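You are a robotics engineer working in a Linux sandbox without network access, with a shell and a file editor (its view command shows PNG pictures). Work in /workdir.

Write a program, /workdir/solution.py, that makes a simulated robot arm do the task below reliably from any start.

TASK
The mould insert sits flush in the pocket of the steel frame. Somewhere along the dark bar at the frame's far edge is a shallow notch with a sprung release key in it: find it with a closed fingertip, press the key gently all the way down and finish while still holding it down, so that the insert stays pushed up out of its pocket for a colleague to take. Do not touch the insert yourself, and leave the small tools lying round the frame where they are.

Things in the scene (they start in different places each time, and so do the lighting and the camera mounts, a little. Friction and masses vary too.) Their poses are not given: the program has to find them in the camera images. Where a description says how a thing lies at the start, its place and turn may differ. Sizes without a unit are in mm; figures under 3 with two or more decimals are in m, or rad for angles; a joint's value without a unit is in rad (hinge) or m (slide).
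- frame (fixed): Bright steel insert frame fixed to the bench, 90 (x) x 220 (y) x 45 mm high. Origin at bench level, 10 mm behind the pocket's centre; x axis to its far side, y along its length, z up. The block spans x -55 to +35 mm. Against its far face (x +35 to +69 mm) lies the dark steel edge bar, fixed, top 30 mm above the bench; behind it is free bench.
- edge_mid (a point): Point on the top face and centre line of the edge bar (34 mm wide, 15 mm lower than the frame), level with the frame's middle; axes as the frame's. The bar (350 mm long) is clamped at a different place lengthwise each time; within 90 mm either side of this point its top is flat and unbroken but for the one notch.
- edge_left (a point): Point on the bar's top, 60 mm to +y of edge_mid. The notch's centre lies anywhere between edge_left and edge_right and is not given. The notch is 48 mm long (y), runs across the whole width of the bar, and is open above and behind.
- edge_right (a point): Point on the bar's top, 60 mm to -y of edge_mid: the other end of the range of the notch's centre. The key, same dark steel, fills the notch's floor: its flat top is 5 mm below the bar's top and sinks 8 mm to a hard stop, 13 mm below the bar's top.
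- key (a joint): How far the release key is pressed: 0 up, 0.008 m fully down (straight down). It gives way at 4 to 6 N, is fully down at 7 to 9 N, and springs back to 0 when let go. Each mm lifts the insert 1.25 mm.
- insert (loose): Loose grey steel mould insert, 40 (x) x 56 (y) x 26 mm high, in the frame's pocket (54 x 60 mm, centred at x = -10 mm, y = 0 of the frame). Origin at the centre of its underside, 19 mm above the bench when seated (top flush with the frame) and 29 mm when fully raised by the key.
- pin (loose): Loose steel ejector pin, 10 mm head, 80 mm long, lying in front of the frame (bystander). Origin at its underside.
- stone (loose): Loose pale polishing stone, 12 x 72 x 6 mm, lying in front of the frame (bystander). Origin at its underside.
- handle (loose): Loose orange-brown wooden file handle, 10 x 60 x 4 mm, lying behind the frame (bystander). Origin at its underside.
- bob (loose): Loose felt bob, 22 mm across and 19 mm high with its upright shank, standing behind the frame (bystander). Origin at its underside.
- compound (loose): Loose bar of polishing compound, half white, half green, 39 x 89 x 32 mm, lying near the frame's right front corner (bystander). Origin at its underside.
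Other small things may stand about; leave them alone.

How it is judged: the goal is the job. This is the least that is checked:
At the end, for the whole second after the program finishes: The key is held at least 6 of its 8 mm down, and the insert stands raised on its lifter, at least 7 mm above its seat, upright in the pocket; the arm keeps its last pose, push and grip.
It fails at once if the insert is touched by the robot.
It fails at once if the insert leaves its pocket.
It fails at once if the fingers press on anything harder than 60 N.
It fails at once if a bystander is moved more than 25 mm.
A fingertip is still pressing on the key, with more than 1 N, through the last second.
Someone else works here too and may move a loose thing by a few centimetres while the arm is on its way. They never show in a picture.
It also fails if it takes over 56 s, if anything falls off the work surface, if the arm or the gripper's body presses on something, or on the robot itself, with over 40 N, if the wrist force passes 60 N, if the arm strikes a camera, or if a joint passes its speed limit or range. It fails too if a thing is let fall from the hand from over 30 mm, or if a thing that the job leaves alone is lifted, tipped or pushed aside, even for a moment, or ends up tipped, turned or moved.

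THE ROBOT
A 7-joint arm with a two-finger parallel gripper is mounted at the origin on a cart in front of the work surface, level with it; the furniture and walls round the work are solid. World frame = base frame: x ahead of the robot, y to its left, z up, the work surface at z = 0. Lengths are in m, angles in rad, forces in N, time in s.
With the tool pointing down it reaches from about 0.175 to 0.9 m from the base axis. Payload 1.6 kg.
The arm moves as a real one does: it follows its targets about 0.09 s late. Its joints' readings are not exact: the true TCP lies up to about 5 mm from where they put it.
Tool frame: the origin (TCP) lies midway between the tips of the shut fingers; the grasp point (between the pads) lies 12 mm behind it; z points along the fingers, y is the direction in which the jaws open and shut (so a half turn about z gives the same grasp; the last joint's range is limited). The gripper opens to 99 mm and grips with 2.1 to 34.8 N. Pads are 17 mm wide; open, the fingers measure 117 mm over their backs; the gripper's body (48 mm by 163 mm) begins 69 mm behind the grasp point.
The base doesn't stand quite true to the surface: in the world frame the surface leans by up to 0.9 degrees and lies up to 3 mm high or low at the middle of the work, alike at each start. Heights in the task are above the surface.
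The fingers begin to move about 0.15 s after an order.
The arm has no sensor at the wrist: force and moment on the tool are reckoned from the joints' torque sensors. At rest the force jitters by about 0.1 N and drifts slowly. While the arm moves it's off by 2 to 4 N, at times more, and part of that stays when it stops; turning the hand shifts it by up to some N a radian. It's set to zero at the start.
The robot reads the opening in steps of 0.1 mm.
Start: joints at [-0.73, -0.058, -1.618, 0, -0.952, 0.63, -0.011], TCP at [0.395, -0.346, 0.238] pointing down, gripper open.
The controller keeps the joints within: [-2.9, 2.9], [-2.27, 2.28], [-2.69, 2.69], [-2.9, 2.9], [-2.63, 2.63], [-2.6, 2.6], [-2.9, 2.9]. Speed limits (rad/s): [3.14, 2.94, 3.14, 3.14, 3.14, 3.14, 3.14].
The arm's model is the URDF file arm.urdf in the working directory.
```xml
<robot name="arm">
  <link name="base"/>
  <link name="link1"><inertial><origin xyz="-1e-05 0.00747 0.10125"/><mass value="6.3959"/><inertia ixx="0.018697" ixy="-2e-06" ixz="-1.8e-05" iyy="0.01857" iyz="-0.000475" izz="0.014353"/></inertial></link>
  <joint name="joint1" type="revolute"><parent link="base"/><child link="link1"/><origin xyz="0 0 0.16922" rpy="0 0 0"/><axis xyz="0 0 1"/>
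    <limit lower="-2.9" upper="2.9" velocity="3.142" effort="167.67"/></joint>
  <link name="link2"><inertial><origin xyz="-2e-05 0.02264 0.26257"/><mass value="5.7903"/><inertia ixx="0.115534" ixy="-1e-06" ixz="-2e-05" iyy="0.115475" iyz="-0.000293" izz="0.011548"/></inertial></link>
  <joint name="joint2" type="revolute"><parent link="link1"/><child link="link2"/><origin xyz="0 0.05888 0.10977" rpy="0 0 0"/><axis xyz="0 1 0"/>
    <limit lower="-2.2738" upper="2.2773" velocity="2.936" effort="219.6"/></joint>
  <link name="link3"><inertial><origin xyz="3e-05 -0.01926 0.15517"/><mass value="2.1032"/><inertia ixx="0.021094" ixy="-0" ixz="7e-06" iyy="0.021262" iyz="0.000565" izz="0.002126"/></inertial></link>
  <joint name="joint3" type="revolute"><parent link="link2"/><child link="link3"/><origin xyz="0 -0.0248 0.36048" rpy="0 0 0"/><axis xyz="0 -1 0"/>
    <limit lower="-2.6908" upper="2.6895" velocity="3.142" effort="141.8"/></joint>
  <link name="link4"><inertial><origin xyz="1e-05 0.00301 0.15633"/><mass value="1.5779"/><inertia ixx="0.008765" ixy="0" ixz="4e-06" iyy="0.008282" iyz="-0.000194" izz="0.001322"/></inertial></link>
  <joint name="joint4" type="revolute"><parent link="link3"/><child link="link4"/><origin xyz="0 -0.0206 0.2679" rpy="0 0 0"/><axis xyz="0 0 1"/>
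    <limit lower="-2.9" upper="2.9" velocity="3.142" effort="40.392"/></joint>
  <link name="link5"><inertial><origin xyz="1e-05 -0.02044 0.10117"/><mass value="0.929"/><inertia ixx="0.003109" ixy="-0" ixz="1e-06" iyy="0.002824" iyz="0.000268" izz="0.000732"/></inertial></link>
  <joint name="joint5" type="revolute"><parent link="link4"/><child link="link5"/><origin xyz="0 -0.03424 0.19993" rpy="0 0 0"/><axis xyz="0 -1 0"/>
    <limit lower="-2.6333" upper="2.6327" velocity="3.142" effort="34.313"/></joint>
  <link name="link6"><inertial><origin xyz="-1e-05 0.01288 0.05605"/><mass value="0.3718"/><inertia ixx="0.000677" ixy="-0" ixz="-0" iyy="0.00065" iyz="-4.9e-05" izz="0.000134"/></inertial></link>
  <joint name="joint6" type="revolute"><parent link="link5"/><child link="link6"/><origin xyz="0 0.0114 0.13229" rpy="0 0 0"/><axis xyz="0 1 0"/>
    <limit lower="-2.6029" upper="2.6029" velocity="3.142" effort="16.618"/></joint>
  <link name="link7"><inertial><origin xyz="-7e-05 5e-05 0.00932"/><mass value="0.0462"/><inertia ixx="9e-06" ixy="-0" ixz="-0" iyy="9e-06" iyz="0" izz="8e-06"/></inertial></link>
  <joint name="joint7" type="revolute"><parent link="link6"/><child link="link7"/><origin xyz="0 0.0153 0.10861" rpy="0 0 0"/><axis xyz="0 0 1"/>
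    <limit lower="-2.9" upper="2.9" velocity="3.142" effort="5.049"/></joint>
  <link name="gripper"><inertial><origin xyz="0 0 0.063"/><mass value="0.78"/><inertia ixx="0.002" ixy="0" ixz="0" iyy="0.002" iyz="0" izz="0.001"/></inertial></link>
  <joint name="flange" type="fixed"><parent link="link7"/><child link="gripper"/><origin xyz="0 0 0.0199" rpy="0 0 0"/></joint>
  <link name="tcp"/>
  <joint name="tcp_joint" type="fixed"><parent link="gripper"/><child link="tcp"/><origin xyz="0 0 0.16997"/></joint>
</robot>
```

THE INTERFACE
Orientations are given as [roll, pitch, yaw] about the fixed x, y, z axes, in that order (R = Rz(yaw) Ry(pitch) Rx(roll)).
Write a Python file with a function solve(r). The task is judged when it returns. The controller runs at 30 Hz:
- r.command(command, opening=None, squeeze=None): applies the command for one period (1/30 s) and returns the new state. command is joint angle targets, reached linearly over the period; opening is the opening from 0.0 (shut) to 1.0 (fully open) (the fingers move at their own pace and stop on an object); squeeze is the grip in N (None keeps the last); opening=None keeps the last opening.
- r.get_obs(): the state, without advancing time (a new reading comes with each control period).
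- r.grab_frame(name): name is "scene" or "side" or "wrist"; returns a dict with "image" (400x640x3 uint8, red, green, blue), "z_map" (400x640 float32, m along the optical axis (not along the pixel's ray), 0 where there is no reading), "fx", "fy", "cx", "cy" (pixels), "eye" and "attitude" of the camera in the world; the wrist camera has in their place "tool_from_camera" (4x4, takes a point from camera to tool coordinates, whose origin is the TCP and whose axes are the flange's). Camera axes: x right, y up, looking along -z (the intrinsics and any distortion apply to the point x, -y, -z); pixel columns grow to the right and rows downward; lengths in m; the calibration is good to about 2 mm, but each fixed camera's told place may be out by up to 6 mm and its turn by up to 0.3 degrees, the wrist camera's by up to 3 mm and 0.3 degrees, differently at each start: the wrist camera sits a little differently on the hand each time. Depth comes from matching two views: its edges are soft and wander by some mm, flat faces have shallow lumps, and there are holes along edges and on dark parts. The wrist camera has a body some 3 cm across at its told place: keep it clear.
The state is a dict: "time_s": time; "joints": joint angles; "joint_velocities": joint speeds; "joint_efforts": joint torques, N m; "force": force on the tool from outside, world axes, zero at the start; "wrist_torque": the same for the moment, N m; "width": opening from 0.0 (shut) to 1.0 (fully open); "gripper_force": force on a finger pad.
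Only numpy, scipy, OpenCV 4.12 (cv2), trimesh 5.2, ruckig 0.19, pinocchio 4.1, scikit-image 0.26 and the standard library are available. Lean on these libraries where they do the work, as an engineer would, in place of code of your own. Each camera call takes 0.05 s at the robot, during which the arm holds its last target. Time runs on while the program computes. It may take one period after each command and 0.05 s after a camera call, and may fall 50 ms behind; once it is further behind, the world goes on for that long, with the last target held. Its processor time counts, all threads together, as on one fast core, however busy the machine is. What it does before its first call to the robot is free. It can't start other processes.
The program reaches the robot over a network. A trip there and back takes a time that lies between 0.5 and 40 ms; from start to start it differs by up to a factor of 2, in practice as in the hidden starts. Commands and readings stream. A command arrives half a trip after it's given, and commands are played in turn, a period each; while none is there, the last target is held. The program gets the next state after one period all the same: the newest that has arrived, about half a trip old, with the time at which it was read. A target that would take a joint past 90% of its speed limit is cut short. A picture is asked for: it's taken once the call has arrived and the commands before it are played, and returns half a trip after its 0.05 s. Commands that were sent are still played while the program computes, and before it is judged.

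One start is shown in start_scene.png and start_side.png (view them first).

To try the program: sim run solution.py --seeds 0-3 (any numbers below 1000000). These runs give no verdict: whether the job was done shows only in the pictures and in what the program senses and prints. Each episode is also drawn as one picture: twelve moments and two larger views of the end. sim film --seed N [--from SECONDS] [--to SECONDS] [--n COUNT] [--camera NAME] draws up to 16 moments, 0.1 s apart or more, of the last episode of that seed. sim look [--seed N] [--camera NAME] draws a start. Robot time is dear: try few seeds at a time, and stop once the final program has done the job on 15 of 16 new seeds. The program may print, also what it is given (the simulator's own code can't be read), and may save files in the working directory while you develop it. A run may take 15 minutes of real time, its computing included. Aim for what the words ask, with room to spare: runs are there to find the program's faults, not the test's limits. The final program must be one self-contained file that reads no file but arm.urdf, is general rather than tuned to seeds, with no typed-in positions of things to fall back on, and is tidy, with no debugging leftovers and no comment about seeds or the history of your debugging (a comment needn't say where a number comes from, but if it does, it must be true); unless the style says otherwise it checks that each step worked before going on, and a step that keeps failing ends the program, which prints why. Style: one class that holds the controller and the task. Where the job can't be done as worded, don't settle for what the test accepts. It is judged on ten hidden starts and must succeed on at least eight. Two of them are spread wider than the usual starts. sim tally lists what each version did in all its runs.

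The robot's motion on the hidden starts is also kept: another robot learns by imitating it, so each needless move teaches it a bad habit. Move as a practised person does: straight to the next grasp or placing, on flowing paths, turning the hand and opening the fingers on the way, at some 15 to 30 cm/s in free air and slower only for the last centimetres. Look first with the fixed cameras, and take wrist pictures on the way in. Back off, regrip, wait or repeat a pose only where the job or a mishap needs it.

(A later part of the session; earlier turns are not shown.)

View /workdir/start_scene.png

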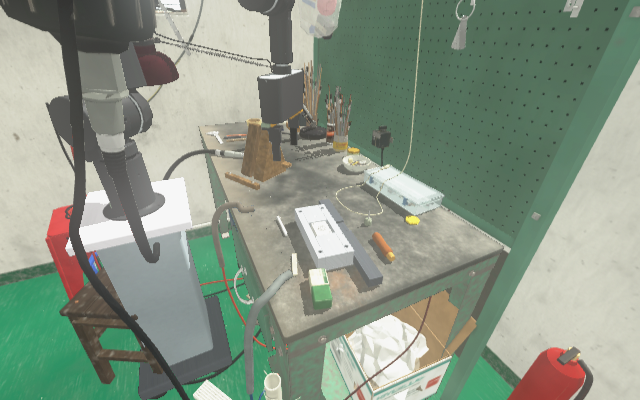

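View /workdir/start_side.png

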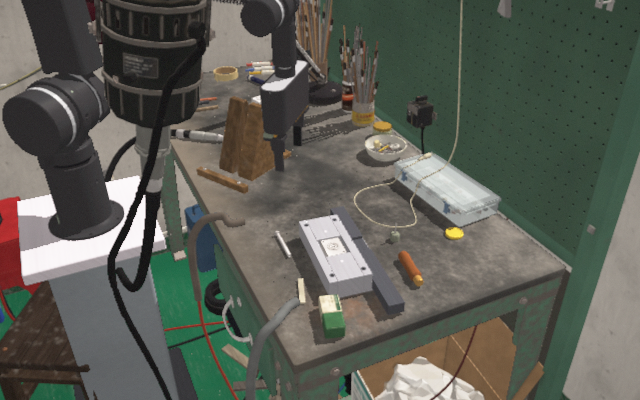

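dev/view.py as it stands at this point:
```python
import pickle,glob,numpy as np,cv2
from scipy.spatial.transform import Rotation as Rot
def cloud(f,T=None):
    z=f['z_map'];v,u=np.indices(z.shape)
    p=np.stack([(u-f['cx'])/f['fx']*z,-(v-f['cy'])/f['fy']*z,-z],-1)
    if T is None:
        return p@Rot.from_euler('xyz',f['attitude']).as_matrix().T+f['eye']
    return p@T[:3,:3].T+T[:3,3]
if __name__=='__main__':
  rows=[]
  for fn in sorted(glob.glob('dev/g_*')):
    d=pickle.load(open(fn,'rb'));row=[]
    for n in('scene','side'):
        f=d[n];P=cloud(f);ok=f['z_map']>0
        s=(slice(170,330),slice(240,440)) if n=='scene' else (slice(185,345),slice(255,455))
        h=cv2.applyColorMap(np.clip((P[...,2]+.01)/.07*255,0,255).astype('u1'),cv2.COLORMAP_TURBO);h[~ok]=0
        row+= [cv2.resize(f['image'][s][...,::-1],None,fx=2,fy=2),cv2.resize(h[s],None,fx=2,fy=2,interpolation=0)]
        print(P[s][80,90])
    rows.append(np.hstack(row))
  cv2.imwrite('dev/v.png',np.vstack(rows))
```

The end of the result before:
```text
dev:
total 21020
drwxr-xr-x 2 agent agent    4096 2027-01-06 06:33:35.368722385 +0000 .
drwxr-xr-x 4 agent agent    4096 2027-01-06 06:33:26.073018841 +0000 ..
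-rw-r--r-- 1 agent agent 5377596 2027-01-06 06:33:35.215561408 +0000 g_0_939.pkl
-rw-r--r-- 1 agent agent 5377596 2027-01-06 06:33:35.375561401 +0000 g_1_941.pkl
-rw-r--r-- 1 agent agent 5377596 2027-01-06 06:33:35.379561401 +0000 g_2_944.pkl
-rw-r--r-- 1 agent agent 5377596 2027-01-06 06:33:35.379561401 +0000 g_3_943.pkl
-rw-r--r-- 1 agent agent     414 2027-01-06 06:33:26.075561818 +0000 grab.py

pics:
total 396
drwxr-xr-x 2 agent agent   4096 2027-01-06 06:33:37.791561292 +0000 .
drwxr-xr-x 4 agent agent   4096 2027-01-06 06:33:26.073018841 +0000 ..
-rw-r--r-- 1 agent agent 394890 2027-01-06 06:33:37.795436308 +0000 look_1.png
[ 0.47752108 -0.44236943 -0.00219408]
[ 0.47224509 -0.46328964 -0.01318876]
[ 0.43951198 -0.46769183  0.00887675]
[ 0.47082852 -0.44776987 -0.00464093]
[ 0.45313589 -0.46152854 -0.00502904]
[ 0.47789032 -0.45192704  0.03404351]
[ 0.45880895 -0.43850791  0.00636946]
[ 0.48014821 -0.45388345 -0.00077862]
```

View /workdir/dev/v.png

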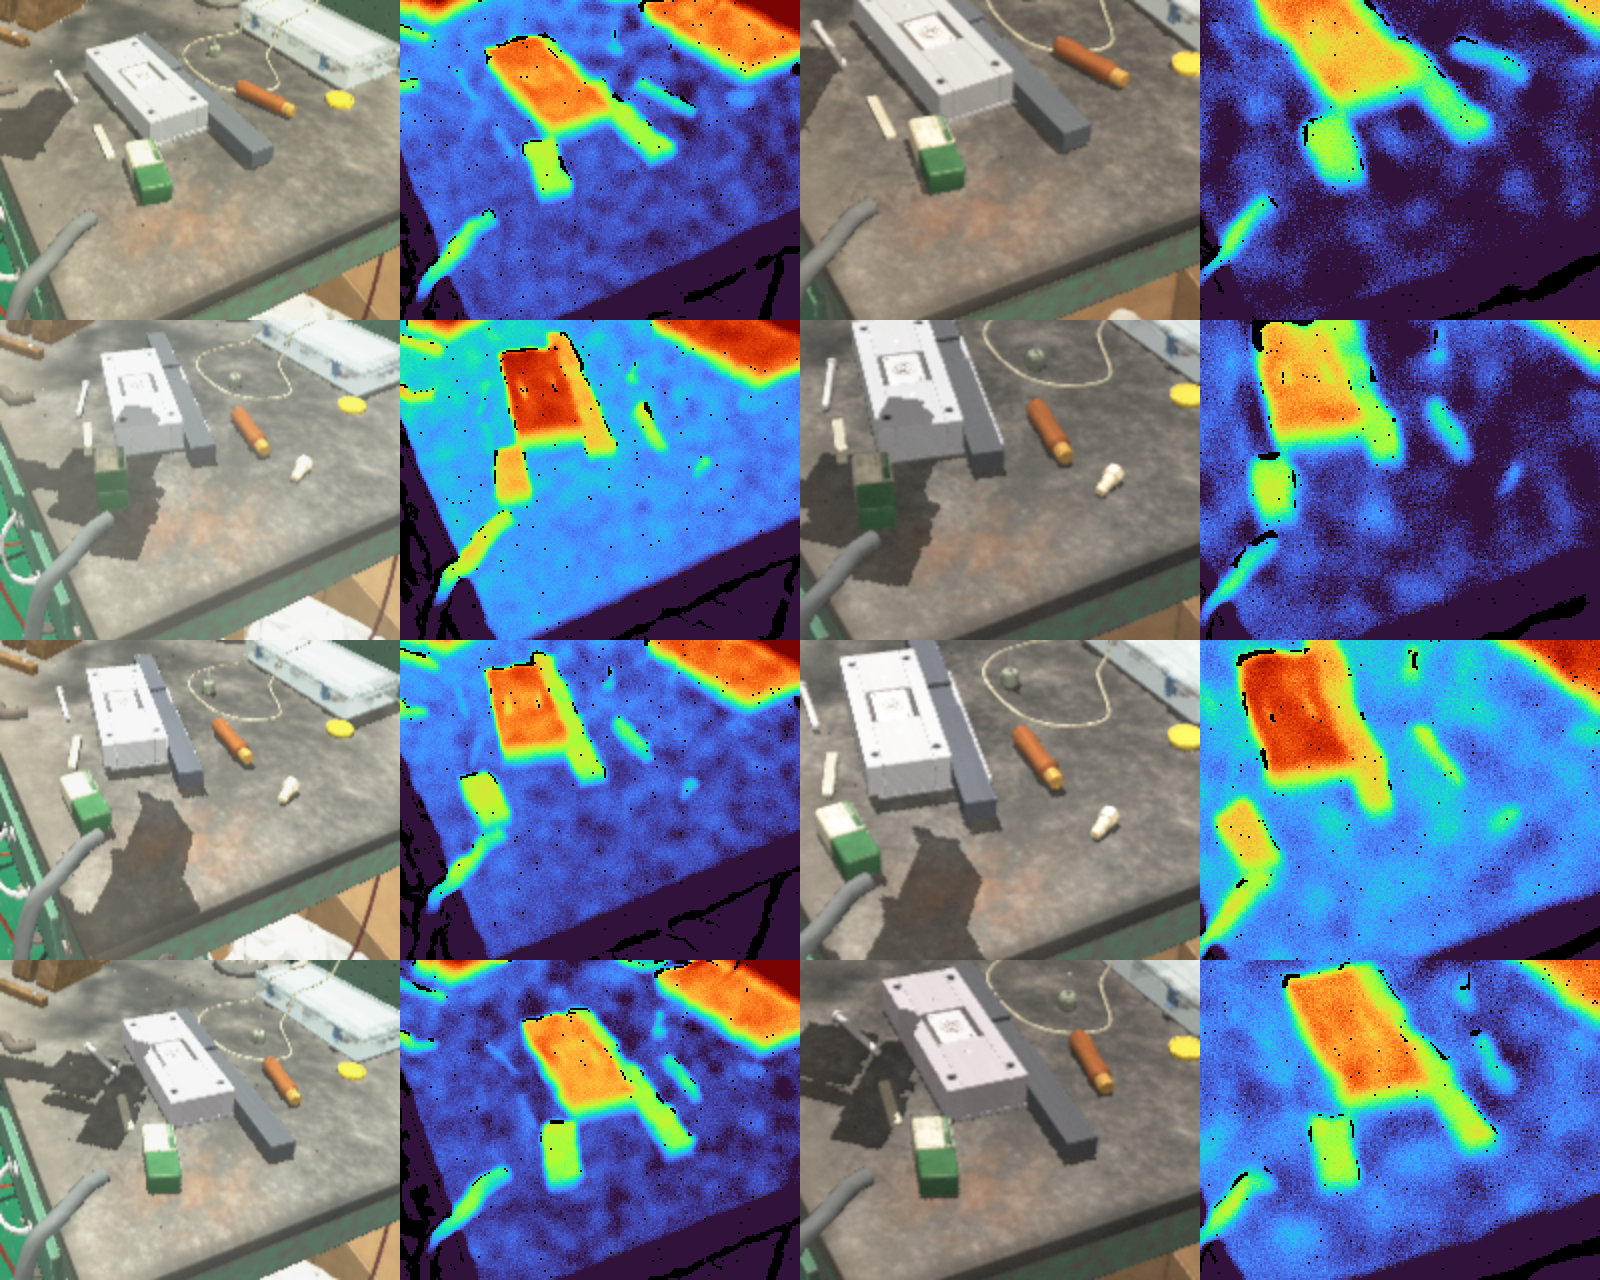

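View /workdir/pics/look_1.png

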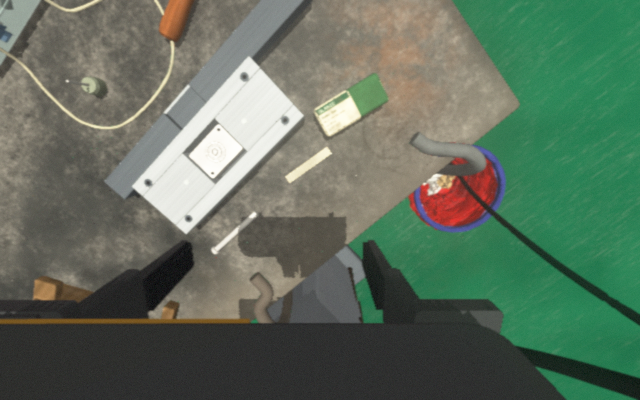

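```bash
cd /workdir; cat > dev/v2.py <<'E'
import sys;sys.path.insert(0,'dev')
from view import *
import pinocchio as pin
m=pin.buildModelFromUrdf('arm.urdf');dd=m.createData();fid=m.getFrameId('tcp')
def fk(q):
    pin.framesForwardKinematics(m,dd,np.array(q));return dd.oMf[fid].homogeneous.copy()
if __name__=='__main__':
  rows=[]
  for fn in sorted(glob.glob('dev/g_*')):
    d=pickle.load(open(fn,'rb'));f=d['wrist'];T=fk(d['obs']['joints']);P=cloud(f,T@f['tool_from_camera']);ok=f['z_map']>0
    h=cv2.applyColorMap(np.clip((P[...,2]+.01)/.07*255,0,255).astype('u1'),cv2.COLORMAP_TURBO);h[~ok]=0
    rows.append(np.hstack([f['image'][...,::-1],h])[:300])
    top=ok&(abs(P[...,2]-.045)<.008)&(np.indices(ok.shape)[1]>100);print(np.median(P[top],0))
  print(T.round(3),(T@f['tool_from_camera']).round(3))
  cv2.imwrite('dev/v.png',np.vstack(rows))
  f=d['scene'];P=cloud(f).reshape(-1,3);c=f['image'].reshape(-1,3)[:,::-1];ok=f['z_map'].ravel()>0
  f=d['side'];P=np.vstack([P,cloud(f).reshape(-1,3)]);c=np.vstack([c,f['image'].reshape(-1,3)[:,::-1]]);ok=np.r_[ok,f['z_map'].ravel()>0]
  ims=[]
  for lo,hi in((-.02,.07),(.07,.8)):
    im=np.zeros((900,600,3),'u1');k=ok&(P[:,2]>lo)&(P[:,2]<hi)
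    for p,cc in zip(P[k],c[k]):
        u=int((p[0]+.1)*600);v=int((.5-p[1])*600)
        if 0<=u<600 and 0<=v<900: im[v:v+2,u:u+2]=cc
    for x in np.arange(0,.9,.1): cv2.line(im,(int((x+.1)*600),0),(int((x+.1)*600),900),(90,0,0));cv2.putText(im,'%.1f'%x,(int((x+.1)*600),12),0,.4,(255,255,255))
    for y in np.arange(-.9,.5,.1): cv2.line(im,(0,int((.5-y)*600)),(600,int((.5-y)*600)),(90,0,0));cv2.putText(im,'%.1f'%y,(0,int((.5-y)*600)),0,.4,(255,255,255))
    ims.append(im)
  cv2.imwrite('dev/v3.png',np.hstack(ims))
E
python3 dev/v2.py
```

View /workdir/dev/v.png

View /workdir/dev/v3.png

```text
[ 0.49805169 -0.30575845  0.0427621 ]
[ 0.46966927 -0.29366727  0.04423183]
[ 0.46213816 -0.28513283  0.04209665]
[ 0.50496643 -0.34910218  0.04349895]
[[-0.752  0.659 -0.001  0.395]
 [ 0.659  0.752  0.001 -0.345]
 [ 0.001  0.    -1.     0.238]
 [ 0.     0.     0.     1.   ]] [[-0.659  0.726  0.195  0.433]
 [-0.752 -0.636 -0.172 -0.409]
 [-0.001 -0.26   0.966  0.387]
 [ 0.     0.     0.     1.   ]]
```

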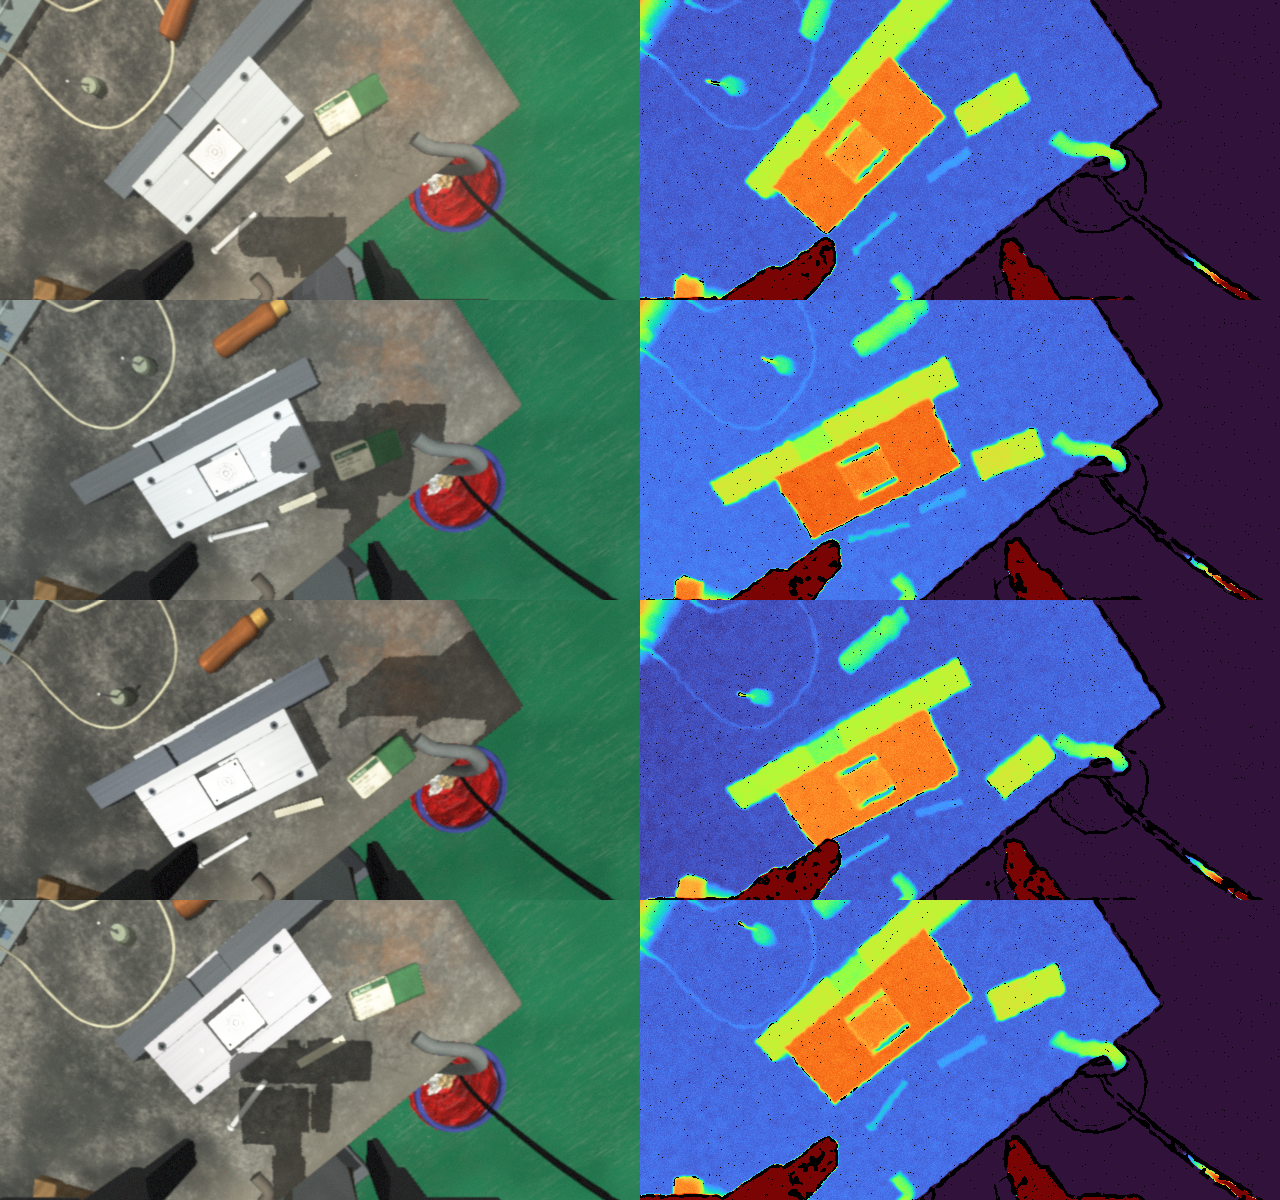

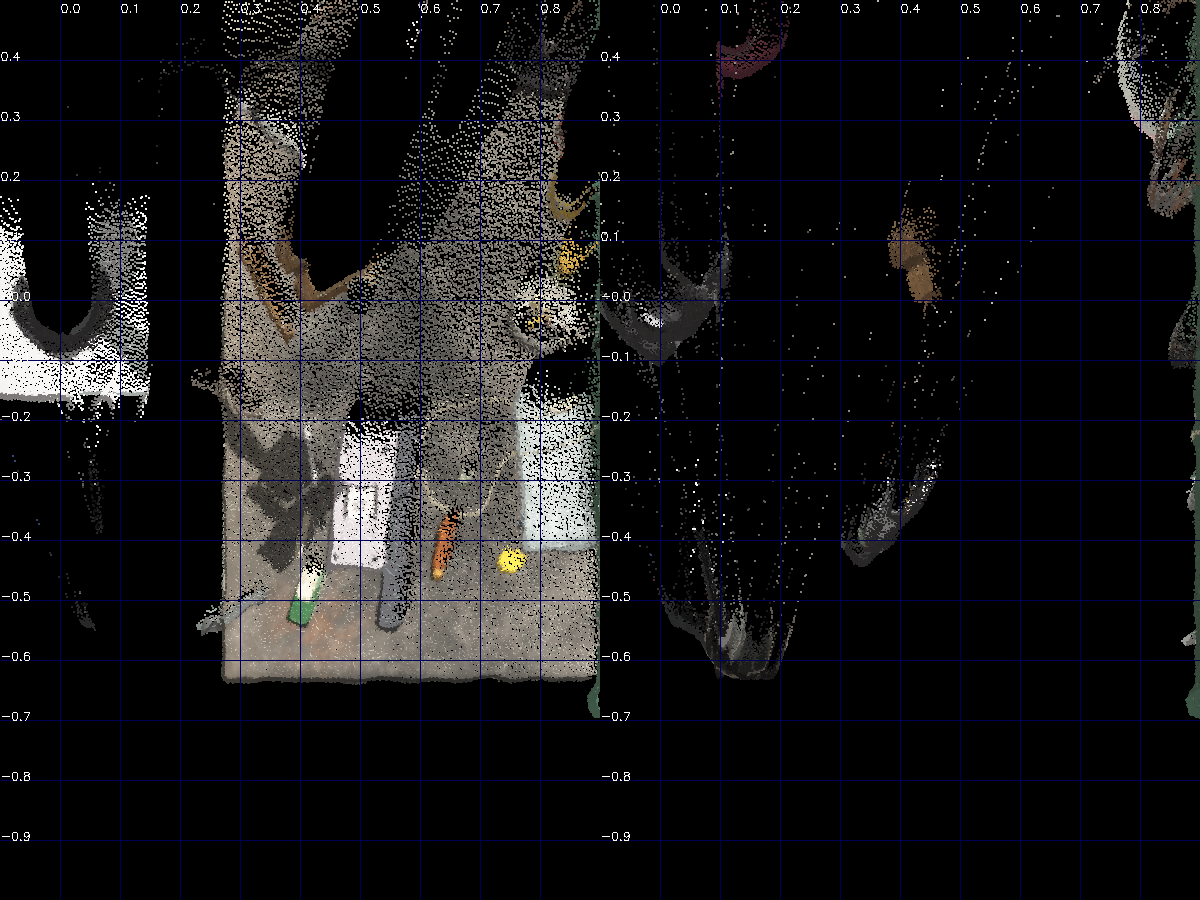

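```bash
cd /workdir; cat > dev/per.py <<'E'
import numpy as np, cv2
from scipy.spatial.transform import Rotation
FRAME_H=.045;BAR_H=.030;FRAME_SIZE=np.array([.09,.22]);BAR_X=.052
def cloud(shot,T,stride=1):
    z=shot['z_map'][::stride,::stride];v,u=np.nonzero(z>0);z=z[v,u]
    p=np.stack([(u*stride-shot['cx'])/shot['fx']*z,(shot['cy']-v*stride)/shot['fy']*z,-z],1)
    p=p@T[:3,:3].T+T[:3,3]
    return p[(abs(p[:,2]-.025)<.055)&(np.hypot(p[:,0],p[:,1])<.9)&(p[:,0]>.175)]
def bench(p):
    p=p[::max(1,len(p)//4000)];A=np.c_[p[:,:2],np.ones(len(p))]
    c=np.array([0,0,np.median(p[abs(p[:,2])<.025,2])])
    for tol in(.012,.008,.005,.003):
        k=abs(p[:,2]-A@c)<tol;c=np.linalg.lstsq(A[k],p[k,2],rcond=None)[0]
    return c
def find(p,cell,tol):
    c=bench(p);h=p[:,2]-p[:,:2]@c[:2]-c[2]
    top=p[abs(h-FRAME_H)<.007]
    lo=top[:,:2].min(0)-4*cell;ij=((top[:,:2]-lo)/cell).astype(int)
    g=np.zeros(ij.max(0)+5,'u1');g[ij[:,0],ij[:,1]]=1
    g=cv2.morphologyEx(g,cv2.MORPH_CLOSE,np.ones((3,3)));g=cv2.morphologyEx(g,cv2.MORPH_OPEN,np.ones((3,3)))
    n,lab,st,_=cv2.connectedComponentsWithStats(g)
    for k in range(1,n):
        if st[k,4]*cell**2<.4*FRAME_SIZE.prod():continue
        pts=top[lab[ij[:,0],ij[:,1]]==k]
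        mid,size,ang=cv2.minAreaRect(pts[:,:2].astype('f4'))
        yaw=np.radians(ang)+(np.pi/2 if size[0]>size[1] else 0)
        for yaw in(yaw,yaw+np.pi):
            n_=np.array([-c[0],-c[1],1]);n_/=np.linalg.norm(n_)
            y=np.cross(n_,[np.cos(yaw),np.sin(yaw),0]);y/=np.linalg.norm(y)
            T=np.eye(4);T[:3,:3]=np.c_[np.cross(y,n_),y,n_];T[:3,3]=[*mid,np.dot(mid,c[:2])+c[2]];T[:3,3]+=.01*T[:3,0]
            l=(p-T[:3,3])@T[:3,:3];b=l[(abs(l[:,0]-BAR_X)<.009)&(abs(l[:,1])<.1)]
            fr=np.mean(abs(b[:,2]-BAR_H)<.009) if len(b) else 0
            if fr>.3: print('   ',np.round(mid,4),np.round(sorted(size),4),round(np.degrees((yaw+np.pi)%(2*np.pi)-np.pi),1),len(b),round(fr,2),c.round(4));res=T,l
    return res
if __name__=='__main__':
    import sys,glob,pickle,time;sys.path.insert(0,'dev');from v2 import fk
    import matplotlib;matplotlib.use('Agg');import matplotlib.pyplot as plt
    fig,ax=plt.subplots(4,2,figsize=(14,12))
    for i,fn in enumerate(sorted(glob.glob('dev/g_*'))):
        d=pickle.load(open(fn,'rb'))
        for n in('scene','side','wrist'):
            f=d[n];t=time.time();print(n)
            if n=='wrist':T=fk(d['obs']['joints'])@f['tool_from_camera']
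            else:T=np.eye(4);T[:3,:3]=Rotation.from_euler('xyz',f['attitude']).as_matrix();T[:3,3]=f['eye']
            F,l=find(cloud(f,T),.003 if n=='wrist' else .005,0);print('    t',time.time()-t)
        b=l[(abs(l[:,0]-BAR_X)<.009)&(abs(l[:,1])<.2)];ax[i,0].plot(b[:,1],b[:,2],'.',ms=2);ax[i,0].set_ylim(.02,.035)
        b=l[(abs(l[:,0])<.1)&(abs(l[:,1])<.09)];ax[i,1].plot(b[:,0],b[:,2],'.',ms=1);ax[i,1].grid()
    plt.savefig('dev/v.png')
E
python3 dev/per.py
```

View /workdir/dev/v.png

```text
Traceback (most recent call last):
  File "/workdir/dev/per.py", line 37, in <module>
    import matplotlib;matplotlib.use('Agg');import matplotlib.pyplot as plt
    ^^^^^^^^^^^^^^^^^
ModuleNotFoundError: No module named 'matplotlib'
```

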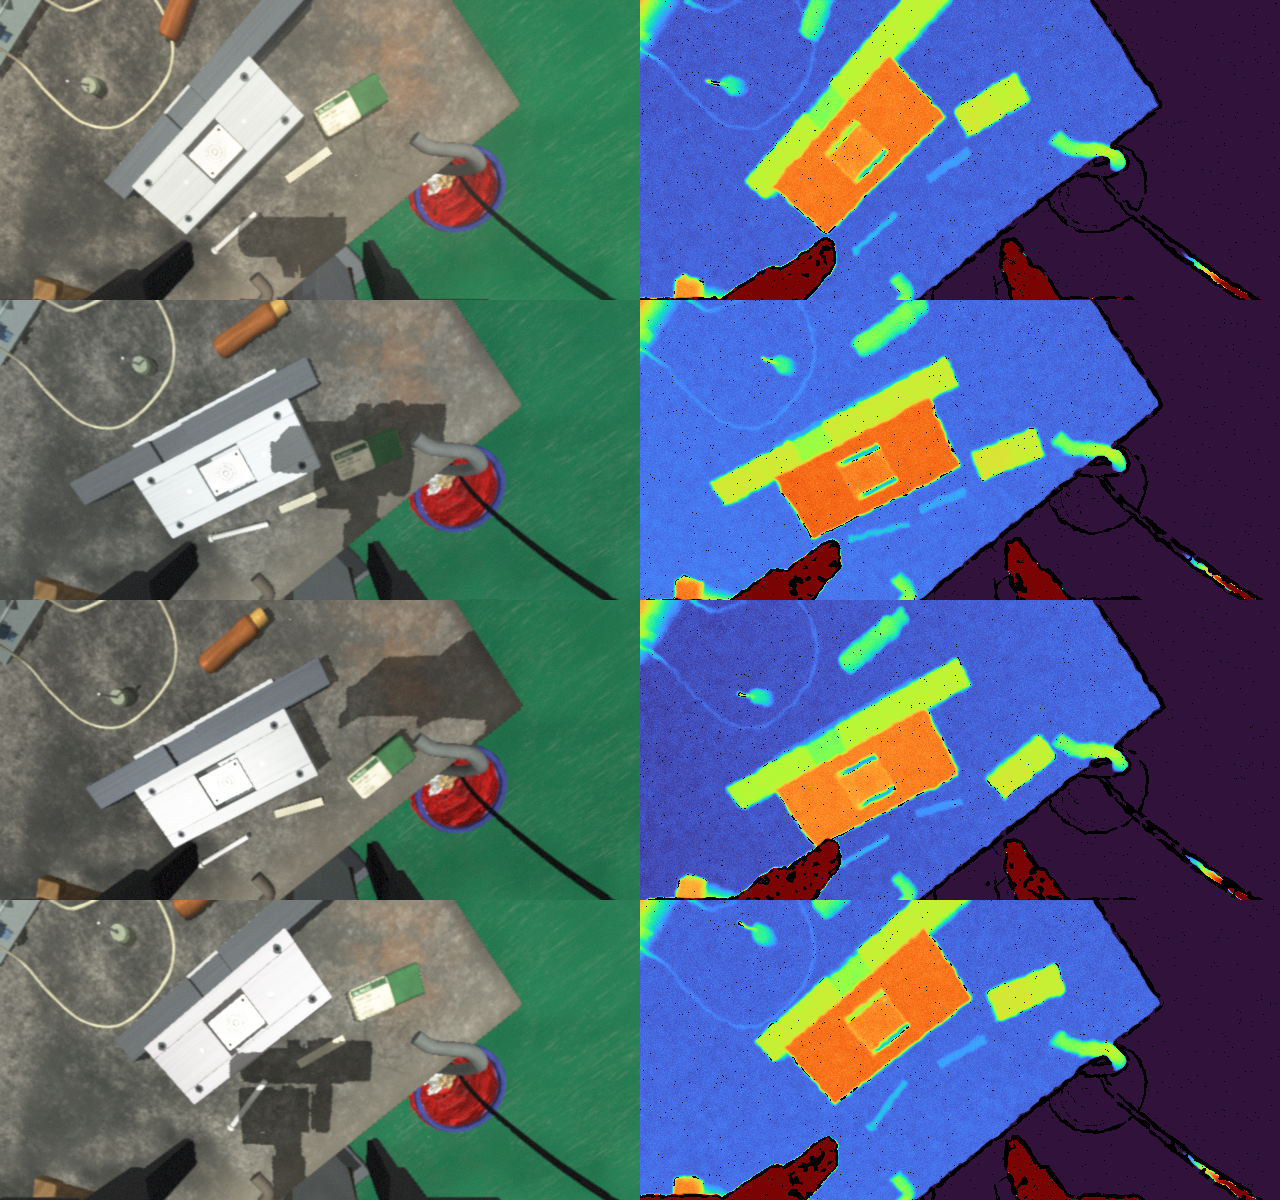

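```bash
cd /workdir; cat > dev/pl.py <<'E'
import numpy as np,cv2
COL=[(200,0,0),(0,150,0),(0,0,220),(0,140,200),(150,0,150)]
def plot(series,xl=None,yl=None,size=(700,280),title='',line=False):
    W,H=size;im=np.full((H,W,3),255,'u1')
    xl=xl or (min(np.min(s[0]) for s in series),max(np.max(s[0]) for s in series))
    yl=yl or (min(np.min(s[1]) for s in series),max(np.max(s[1]) for s in series))
    X=lambda x:((np.asarray(x)-xl[0])/(xl[1]-xl[0])*W).astype(int);Y=lambda y:(H-(np.asarray(y)-yl[0])/(yl[1]-yl[0])*H).astype(int)
    def ticks(l):
        r=(l[1]-l[0])/10;m=10**np.floor(np.log10(r));s=min(k*m for k in(1,2,5,10) if k*m>=r);return np.arange(np.ceil(l[0]/s)*s,l[1],s)
    for x in ticks(xl):cv2.line(im,(int(X(x)),0),(int(X(x)),H),(220,)*3);cv2.putText(im,'%g'%round(x,5),(int(X(x)),H-3),0,.35,0)
    for y in ticks(yl):cv2.line(im,(0,int(Y(y))),(W,int(Y(y))),(220,)*3);cv2.putText(im,'%g'%round(y,5),(0,int(Y(y))),0,.35,0)
    for s,c in zip(series,COL):
        u,v=X(s[0]),Y(s[1])
        if line:cv2.polylines(im,[np.c_[u,v].astype('i4')],False,c,1,cv2.LINE_AA)
        else:k=(u>=0)&(u<W)&(v>=0)&(v<H);im[v[k],u[k]]=c
    cv2.putText(im,title,(60,14),0,.45,0);cv2.rectangle(im,(0,0),(W-1,H-1),0);return im
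E
python3 - <<'E'
s=open('dev/per.py').read()
s=s.replace("import matplotlib;matplotlib.use('Agg');import matplotlib.pyplot as plt","from pl import plot").replace("fig,ax=plt.subplots(4,2,figsize=(14,12))","rows=[]")
s=s.replace("ax[i,0].plot(b[:,1],b[:,2],'.',ms=2);ax[i,0].set_ylim(.02,.035)","a=plot([(b[:,1],b[:,2])],yl=(.02,.035))").replace("ax[i,1].plot(b[:,0],b[:,2],'.',ms=1);ax[i,1].grid()","rows.append(np.hstack([a,plot([(b[:,0],b[:,2])])]))").replace("plt.savefig('dev/v.png')","cv2.imwrite('dev/v.png',np.vstack(rows))")
open('dev/per.py','w').write(s)
E
python3 dev/per.py
```

View /workdir/dev/v.png

```text
scene
    [ 0.4973 -0.2926] [0.0972 0.2267] 1.8 130 0.99 [-0.0062  0.0117  0.0047]
    t 0.05613517761230469
side
    [ 0.4995 -0.2922] [0.107  0.2281] -1.6 262 0.97 [-0.0042  0.007  -0.0032]
    t 0.03459310531616211
wrist
    [ 0.4985 -0.2924] [0.095  0.2232] 2.4 2421 1.0 [-0.0029  0.0007 -0.0003]
    t 0.038730621337890625
scene
    [ 0.4668 -0.2835] [0.0906 0.2291] -17.2 203 1.0 [-0.0091  0.0131  0.0149]
    t 0.03268003463745117
side
    [ 0.4641 -0.2837] [0.0914 0.2164] -15.7 373 0.93 [-0.0107  0.0116  0.0043]
    [ 0.8196 -0.2768] [0.1251 0.2699] -179.1 870 0.3 [-0.0107  0.0116  0.0043]
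    t 0.030716419219970703
wrist
    [ 0.4695 -0.2859] [0.0925 0.2247] -15.1 2373 1.0 [-0.0008  0.0028  0.0008]
    t 0.038971900939941406
scene
    [ 0.4589 -0.2657] [0.0906 0.229 ] -14.1 188 1.0 [-0.0062  0.0132  0.0061]
    t 0.026976585388183594
side
    [ 0.4601 -0.2697] [0.0914 0.2299] -13.6 371 0.99 [-0.0023  0.011   0.01  ]
    [ 0.8237 -0.2697] [0.1302 0.2631] 2.8 15 0.67 [-0.0023  0.011   0.01  ]
    t 0.03891634941101074
wrist
    [ 0.4621 -0.2749] [0.0933 0.224 ] -14.0 2251 1.0 [-0.0045 -0.0026 -0.0013]
    t 0.04322552680969238
scene
    [ 0.5017 -0.3285] [0.0986 0.2293] -3.5 165 1.0 [-0.0037  0.0041 -0.0017]
    t 0.029799938201904297
side
    [ 0.4996 -0.342 ] [0.0932 0.2221] -3.3 310 1.0 [-0.007   0.0009  0.0027]
    t 0.03812432289123535
wrist
    [ 0.5049 -0.3377] [0.0937 0.2231] -4.8 2677 1.0 [-0.0025  0.0016  0.0005]
    t 0.03503155708312988
```

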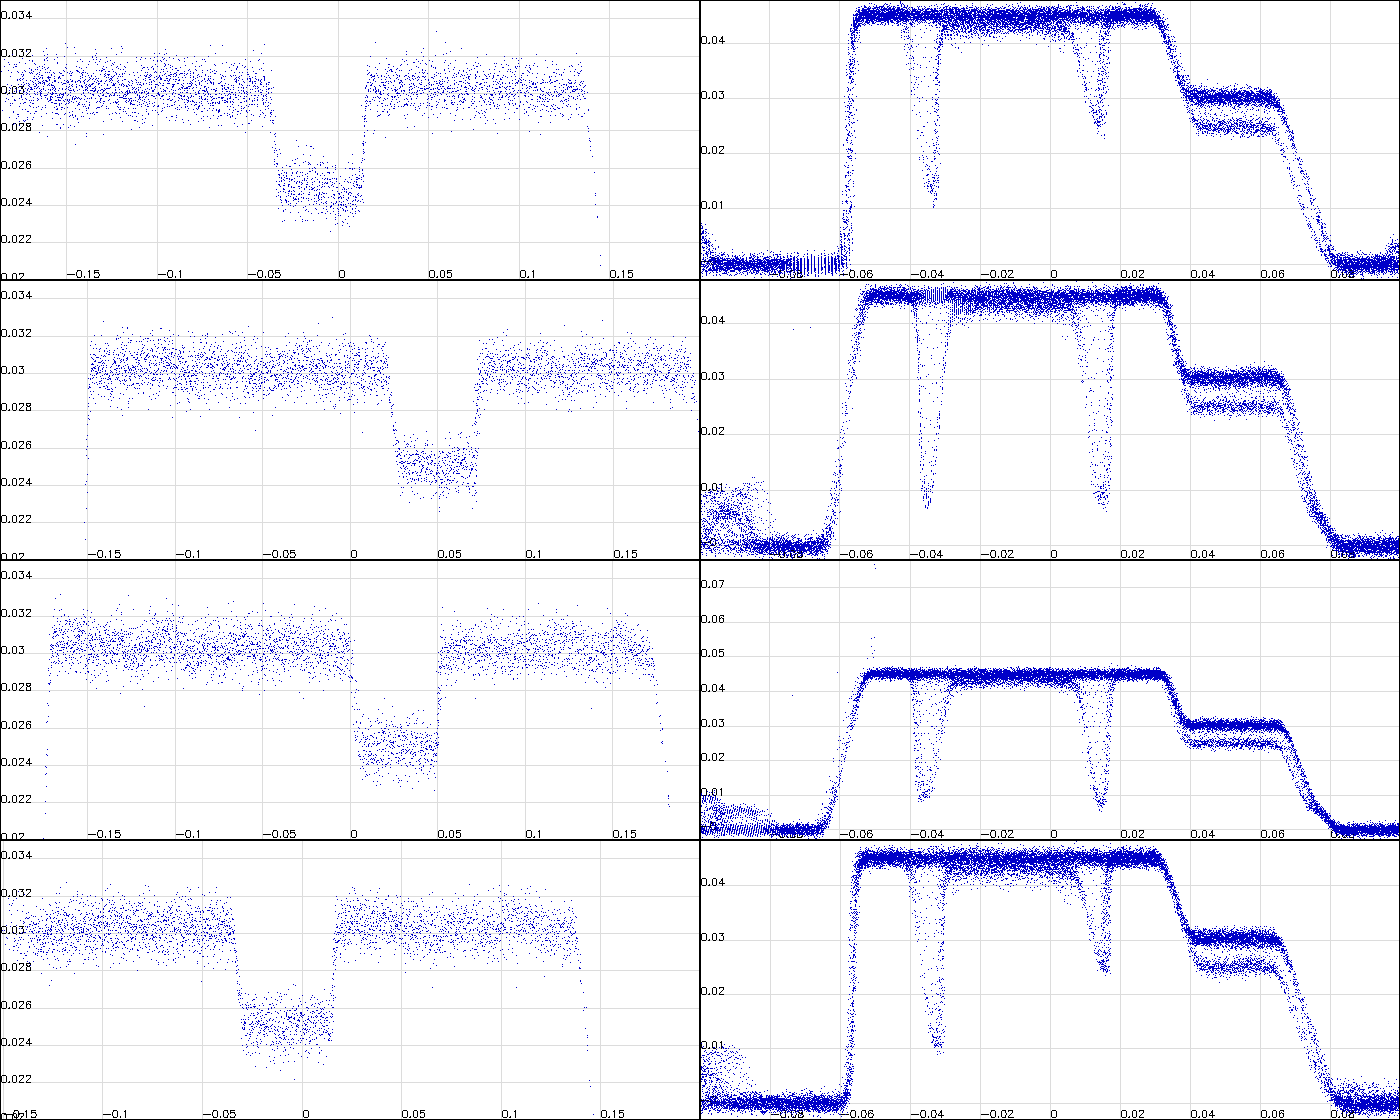

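```bash
cd /workdir; cat dev/per.py | sed '/^if __name__/,$d' > dev/exp.py; cat >> dev/exp.py <<'E'
import pinocchio as pin,pickle
def solve(r):
    m=pin.buildModelFromUrdf('arm.urdf');dd=m.createData();fid=m.getFrameId('tcp')
    def fk(q):
        pin.framesForwardKinematics(m,dd,np.array(q));return dd.oMf[fid].homogeneous.copy()
    f=r.grab_frame('wrist');o=r.get_obs();q=o['joints'].copy();T0=fk(q)
    F,l=find(cloud(f,T0@f['tool_from_camera']),.003,0)
    b=l[(abs(l[:,0]-BAR_X)<.009)&(abs(l[:,1])<.09)];c=np.median(b[b[:,2]<.0265,1]);print('notch',c)
    R1=F[:3,:3]@np.diag([-1,1,-1]);log=[];S={'q':q,'o':o}
    def go(p,R,ph):
        q=S['q'];pw=F[:3,:3]@p+F[:3,3]
        for _ in range(3):
            T=fk(q);e=np.r_[pw-T[:3,3],pin.log3(R@T[:3,:3].T)]
            J=pin.computeFrameJacobian(m,dd,q,fid,pin.LOCAL_WORLD_ALIGNED);q=q+np.linalg.pinv(J)@e
        S['q']=q;o=r.command(q,0.,30.);S['o']=o
        pm=(fk(o['joints'])[:3,3]-F[:3,3])@F[:3,:3];fo=o['force']@F[:3,:3]
        log.append([o['time_s'],ph,*p,*pm,*fo,o['width'],o['gripper_force']]);return fo[2]
    s=np.sign(c);p0=(T0[:3,3]-F[:3,3])@F[:3,:3];p2=np.array([.055,c-s*.034,.042]);p1=p2+[0,0,.1]
    w=pin.log3(R1@T0[:3,:3].T)
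    for t in np.linspace(0,1,55):
        u=t**3*(10-15*t+6*t*t);go((1-u)**2*p0+2*u*(1-u)*p1+u*u*p2,pin.exp3(w*u)@T0[:3,:3],0)
    p=p2.copy();fs=[]
    for i in range(200):
        p[2]-=.008/30;fz=go(p,R1,1);fs.append(fz)
        if i==14:base=np.mean(fs[-5:])
        if i>14 and fz-base>4:break
    for i in range(15):fz=go(p,R1,2)
    zb=log[-1][7]
    for i in range(60):
        p[1]+=s*.034/60;p[2]+=np.clip((fz-base-4)*.001,-.01,.01)/30;fz=go(p,R1,3)
    for i in range(200):
        p[2]-=.006/30;fz=go(p,R1,4)
        if fz-base>15:break
    for i in range(30):fz=go(p,R1,5)
    pickle.dump((np.array(log),{n:r.grab_frame(n) for n in('scene','side','wrist')},F),open('/workdir/dev/e_%d.pkl'%round(c*1000),'wb'))
E
cat > dev/pe.py <<'E'
import sys,pickle;sys.path.insert(0,'dev');from pl import *
rows=[]
for fn in sys.argv[1:]:
    L=pickle.load(open(fn,'rb'))[0];t=L[:,0]
    rows.append(np.vstack([plot([(t,L[:,4]*1e3),(t,L[:,7]*1e3)],yl=(10,46),line=True,title=fn+' z cmd/meas',size=(800,330)),plot([(t,L[:,8]),(t,L[:,9]),(t,L[:,10]),(t,L[:,1])],line=True,title='f xyz, phase',size=(800,330)),plot([(t,L[:,3]*1e3),(t,L[:,6]*1e3),(t,L[:,5]*1e3)],yl=(-70,70),line=True,size=(800,200))]))
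cv2.imwrite('dev/v.png',np.hstack(rows))
E
sim run dev/exp.py --seeds 1-2; python3 dev/pe.py dev/e_*; ls pics
```

View /workdir/dev/v.png

```text
seed 1: ran (10.67 s)
  peaks (forces smoothed over 0.04 s; joint_speed as a share of its limit): {'wrist_N': 14.62, 'joint_speed': 0.18}
  printed:
        [ 0.4977 -0.293 ] [0.0933 0.2224] 1.8 2436 1.0 [-0.0028  0.0006 -0.0004]
    notch -0.008345050852090223
seed 2: ran (10.41 s)
  peaks (forces smoothed over 0.04 s; joint_speed as a share of its limit): {'wrist_N': 21.55, 'joint_speed': 0.14}
  printed:
        [ 0.4626 -0.2752] [0.0927 0.2237] -14.0 2262 1.0 [-0.0042 -0.0028 -0.0015]
    notch 0.027186065647057167
seed 1 drawn, picture: /workdir/pics/film_6_1.png
seed 2 drawn, picture: /workdir/pics/film_6_2.png
2 run
film_6_1.png
film_6_2.png
look_1.png
```

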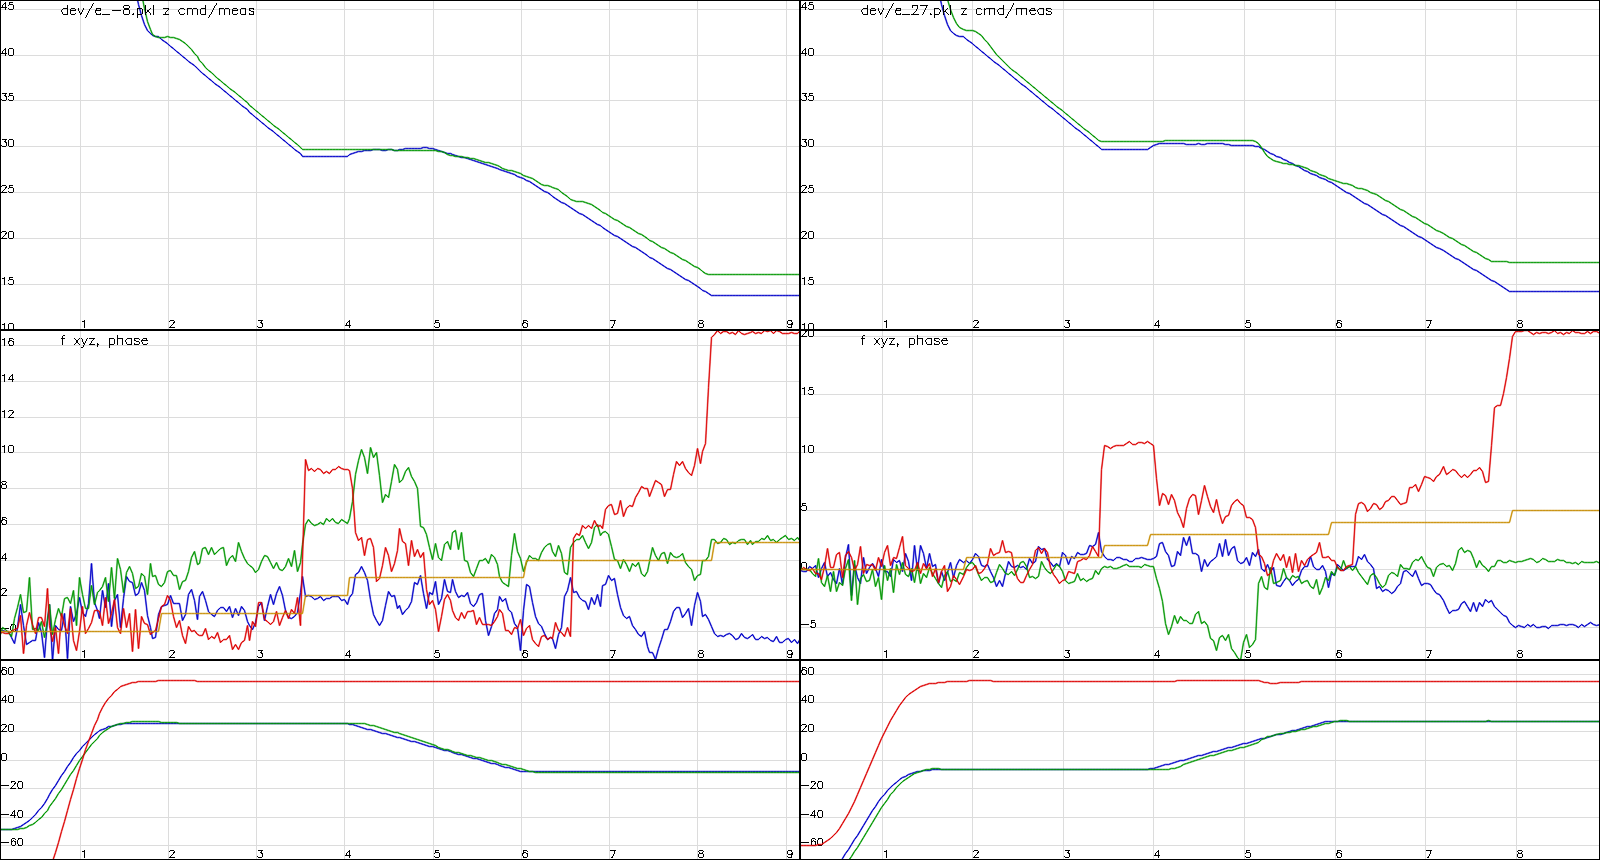

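View /workdir/pics/film_6_2.png

```bash
cd /workdir; cat > dev/v4.py <<'E'
import sys,pickle,glob;sys.path.insert(0,'dev');from per import *;from pl import *
rows=[]
for fn in sorted(glob.glob('dev/e_*')):
    L,d,F=pickle.load(open(fn,'rb'));row=[d['wrist']['image'][:300,70:570,::-1]]
    print(L[-1])
    for n in('scene','side'):
        f=d[n];T=np.eye(4);T[:3,:3]=Rotation.from_euler('xyz',f['attitude']).as_matrix();T[:3,3]=f['eye']
        l=(cloud(f,T)-F[:3,3])@F[:3,:3];b=l[(abs(l[:,0]+.01)<.012)&(abs(l[:,1])<.13)]
        row.append(plot([(b[:,1],b[:,2])],yl=(.03,.075),size=(500,300),title=n))
    rows.append(np.hstack(row))
cv2.imwrite('dev/v3.png',np.vstack(rows))
E
python3 dev/v4.py
```

View /workdir/dev/v3.png

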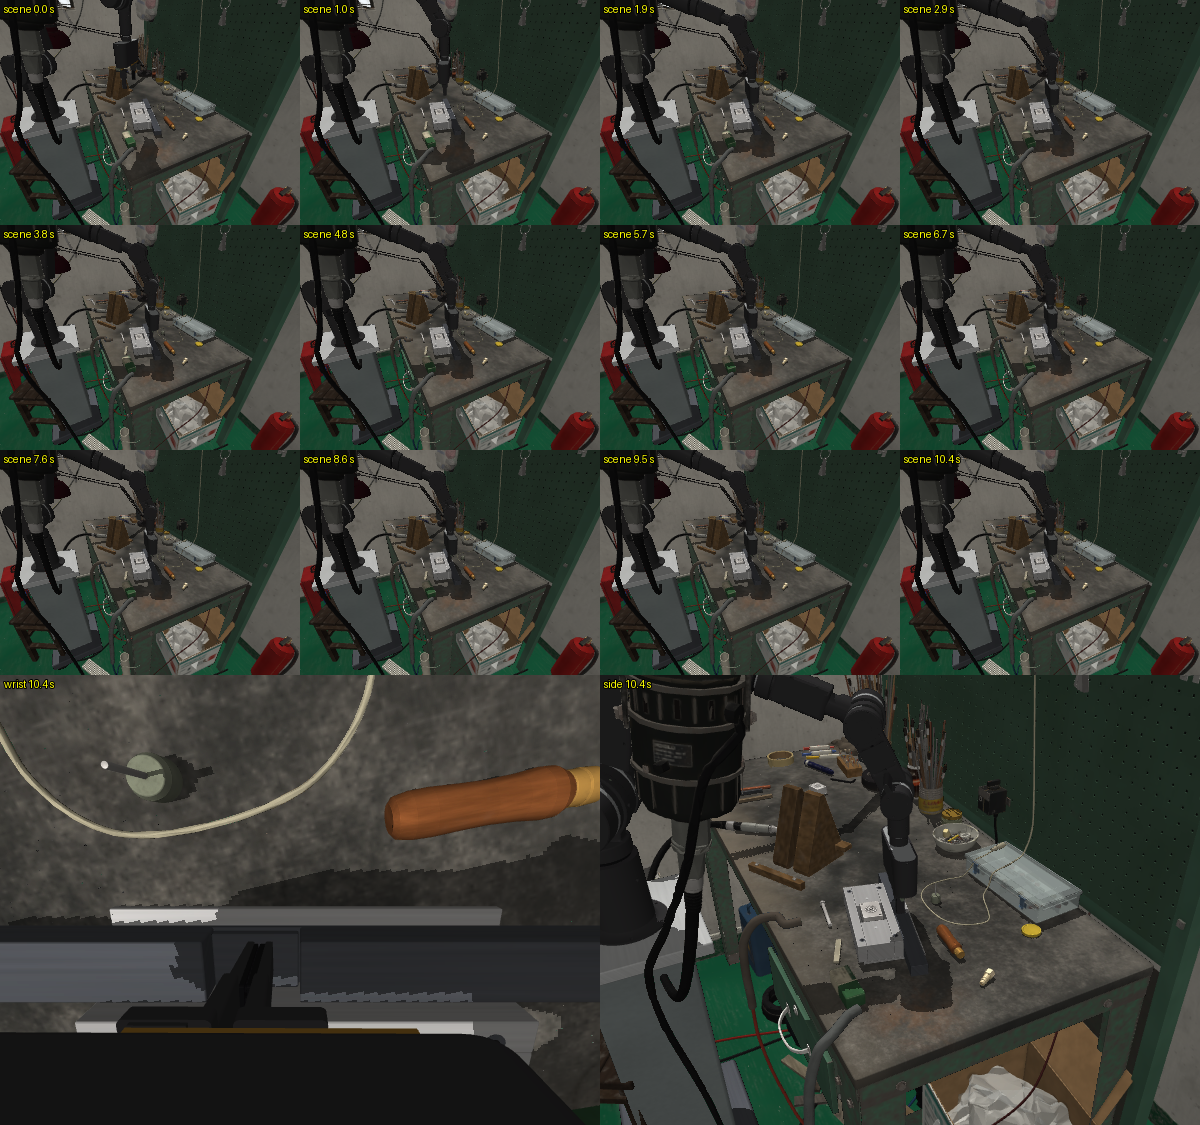

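```text
[ 9.15830000e+00  5.00000000e+00  5.50000000e-02 -8.34505085e-03
  1.37564044e-02  5.51181791e-02 -8.48245024e-03  1.60206392e-02
 -3.62199302e-01  5.04457024e+00  1.68466078e+01  4.31799839e-03
  7.04140966e+00]
[ 8.92500000e+00  5.00000000e+00  5.50000000e-02  2.71860656e-02
  1.42465050e-02  5.52766504e-02  2.72888328e-02  1.73953673e-02
 -4.73661859e+00  5.32361771e-01  2.02111959e+01  4.31799839e-03
  1.04119801e+01]
```

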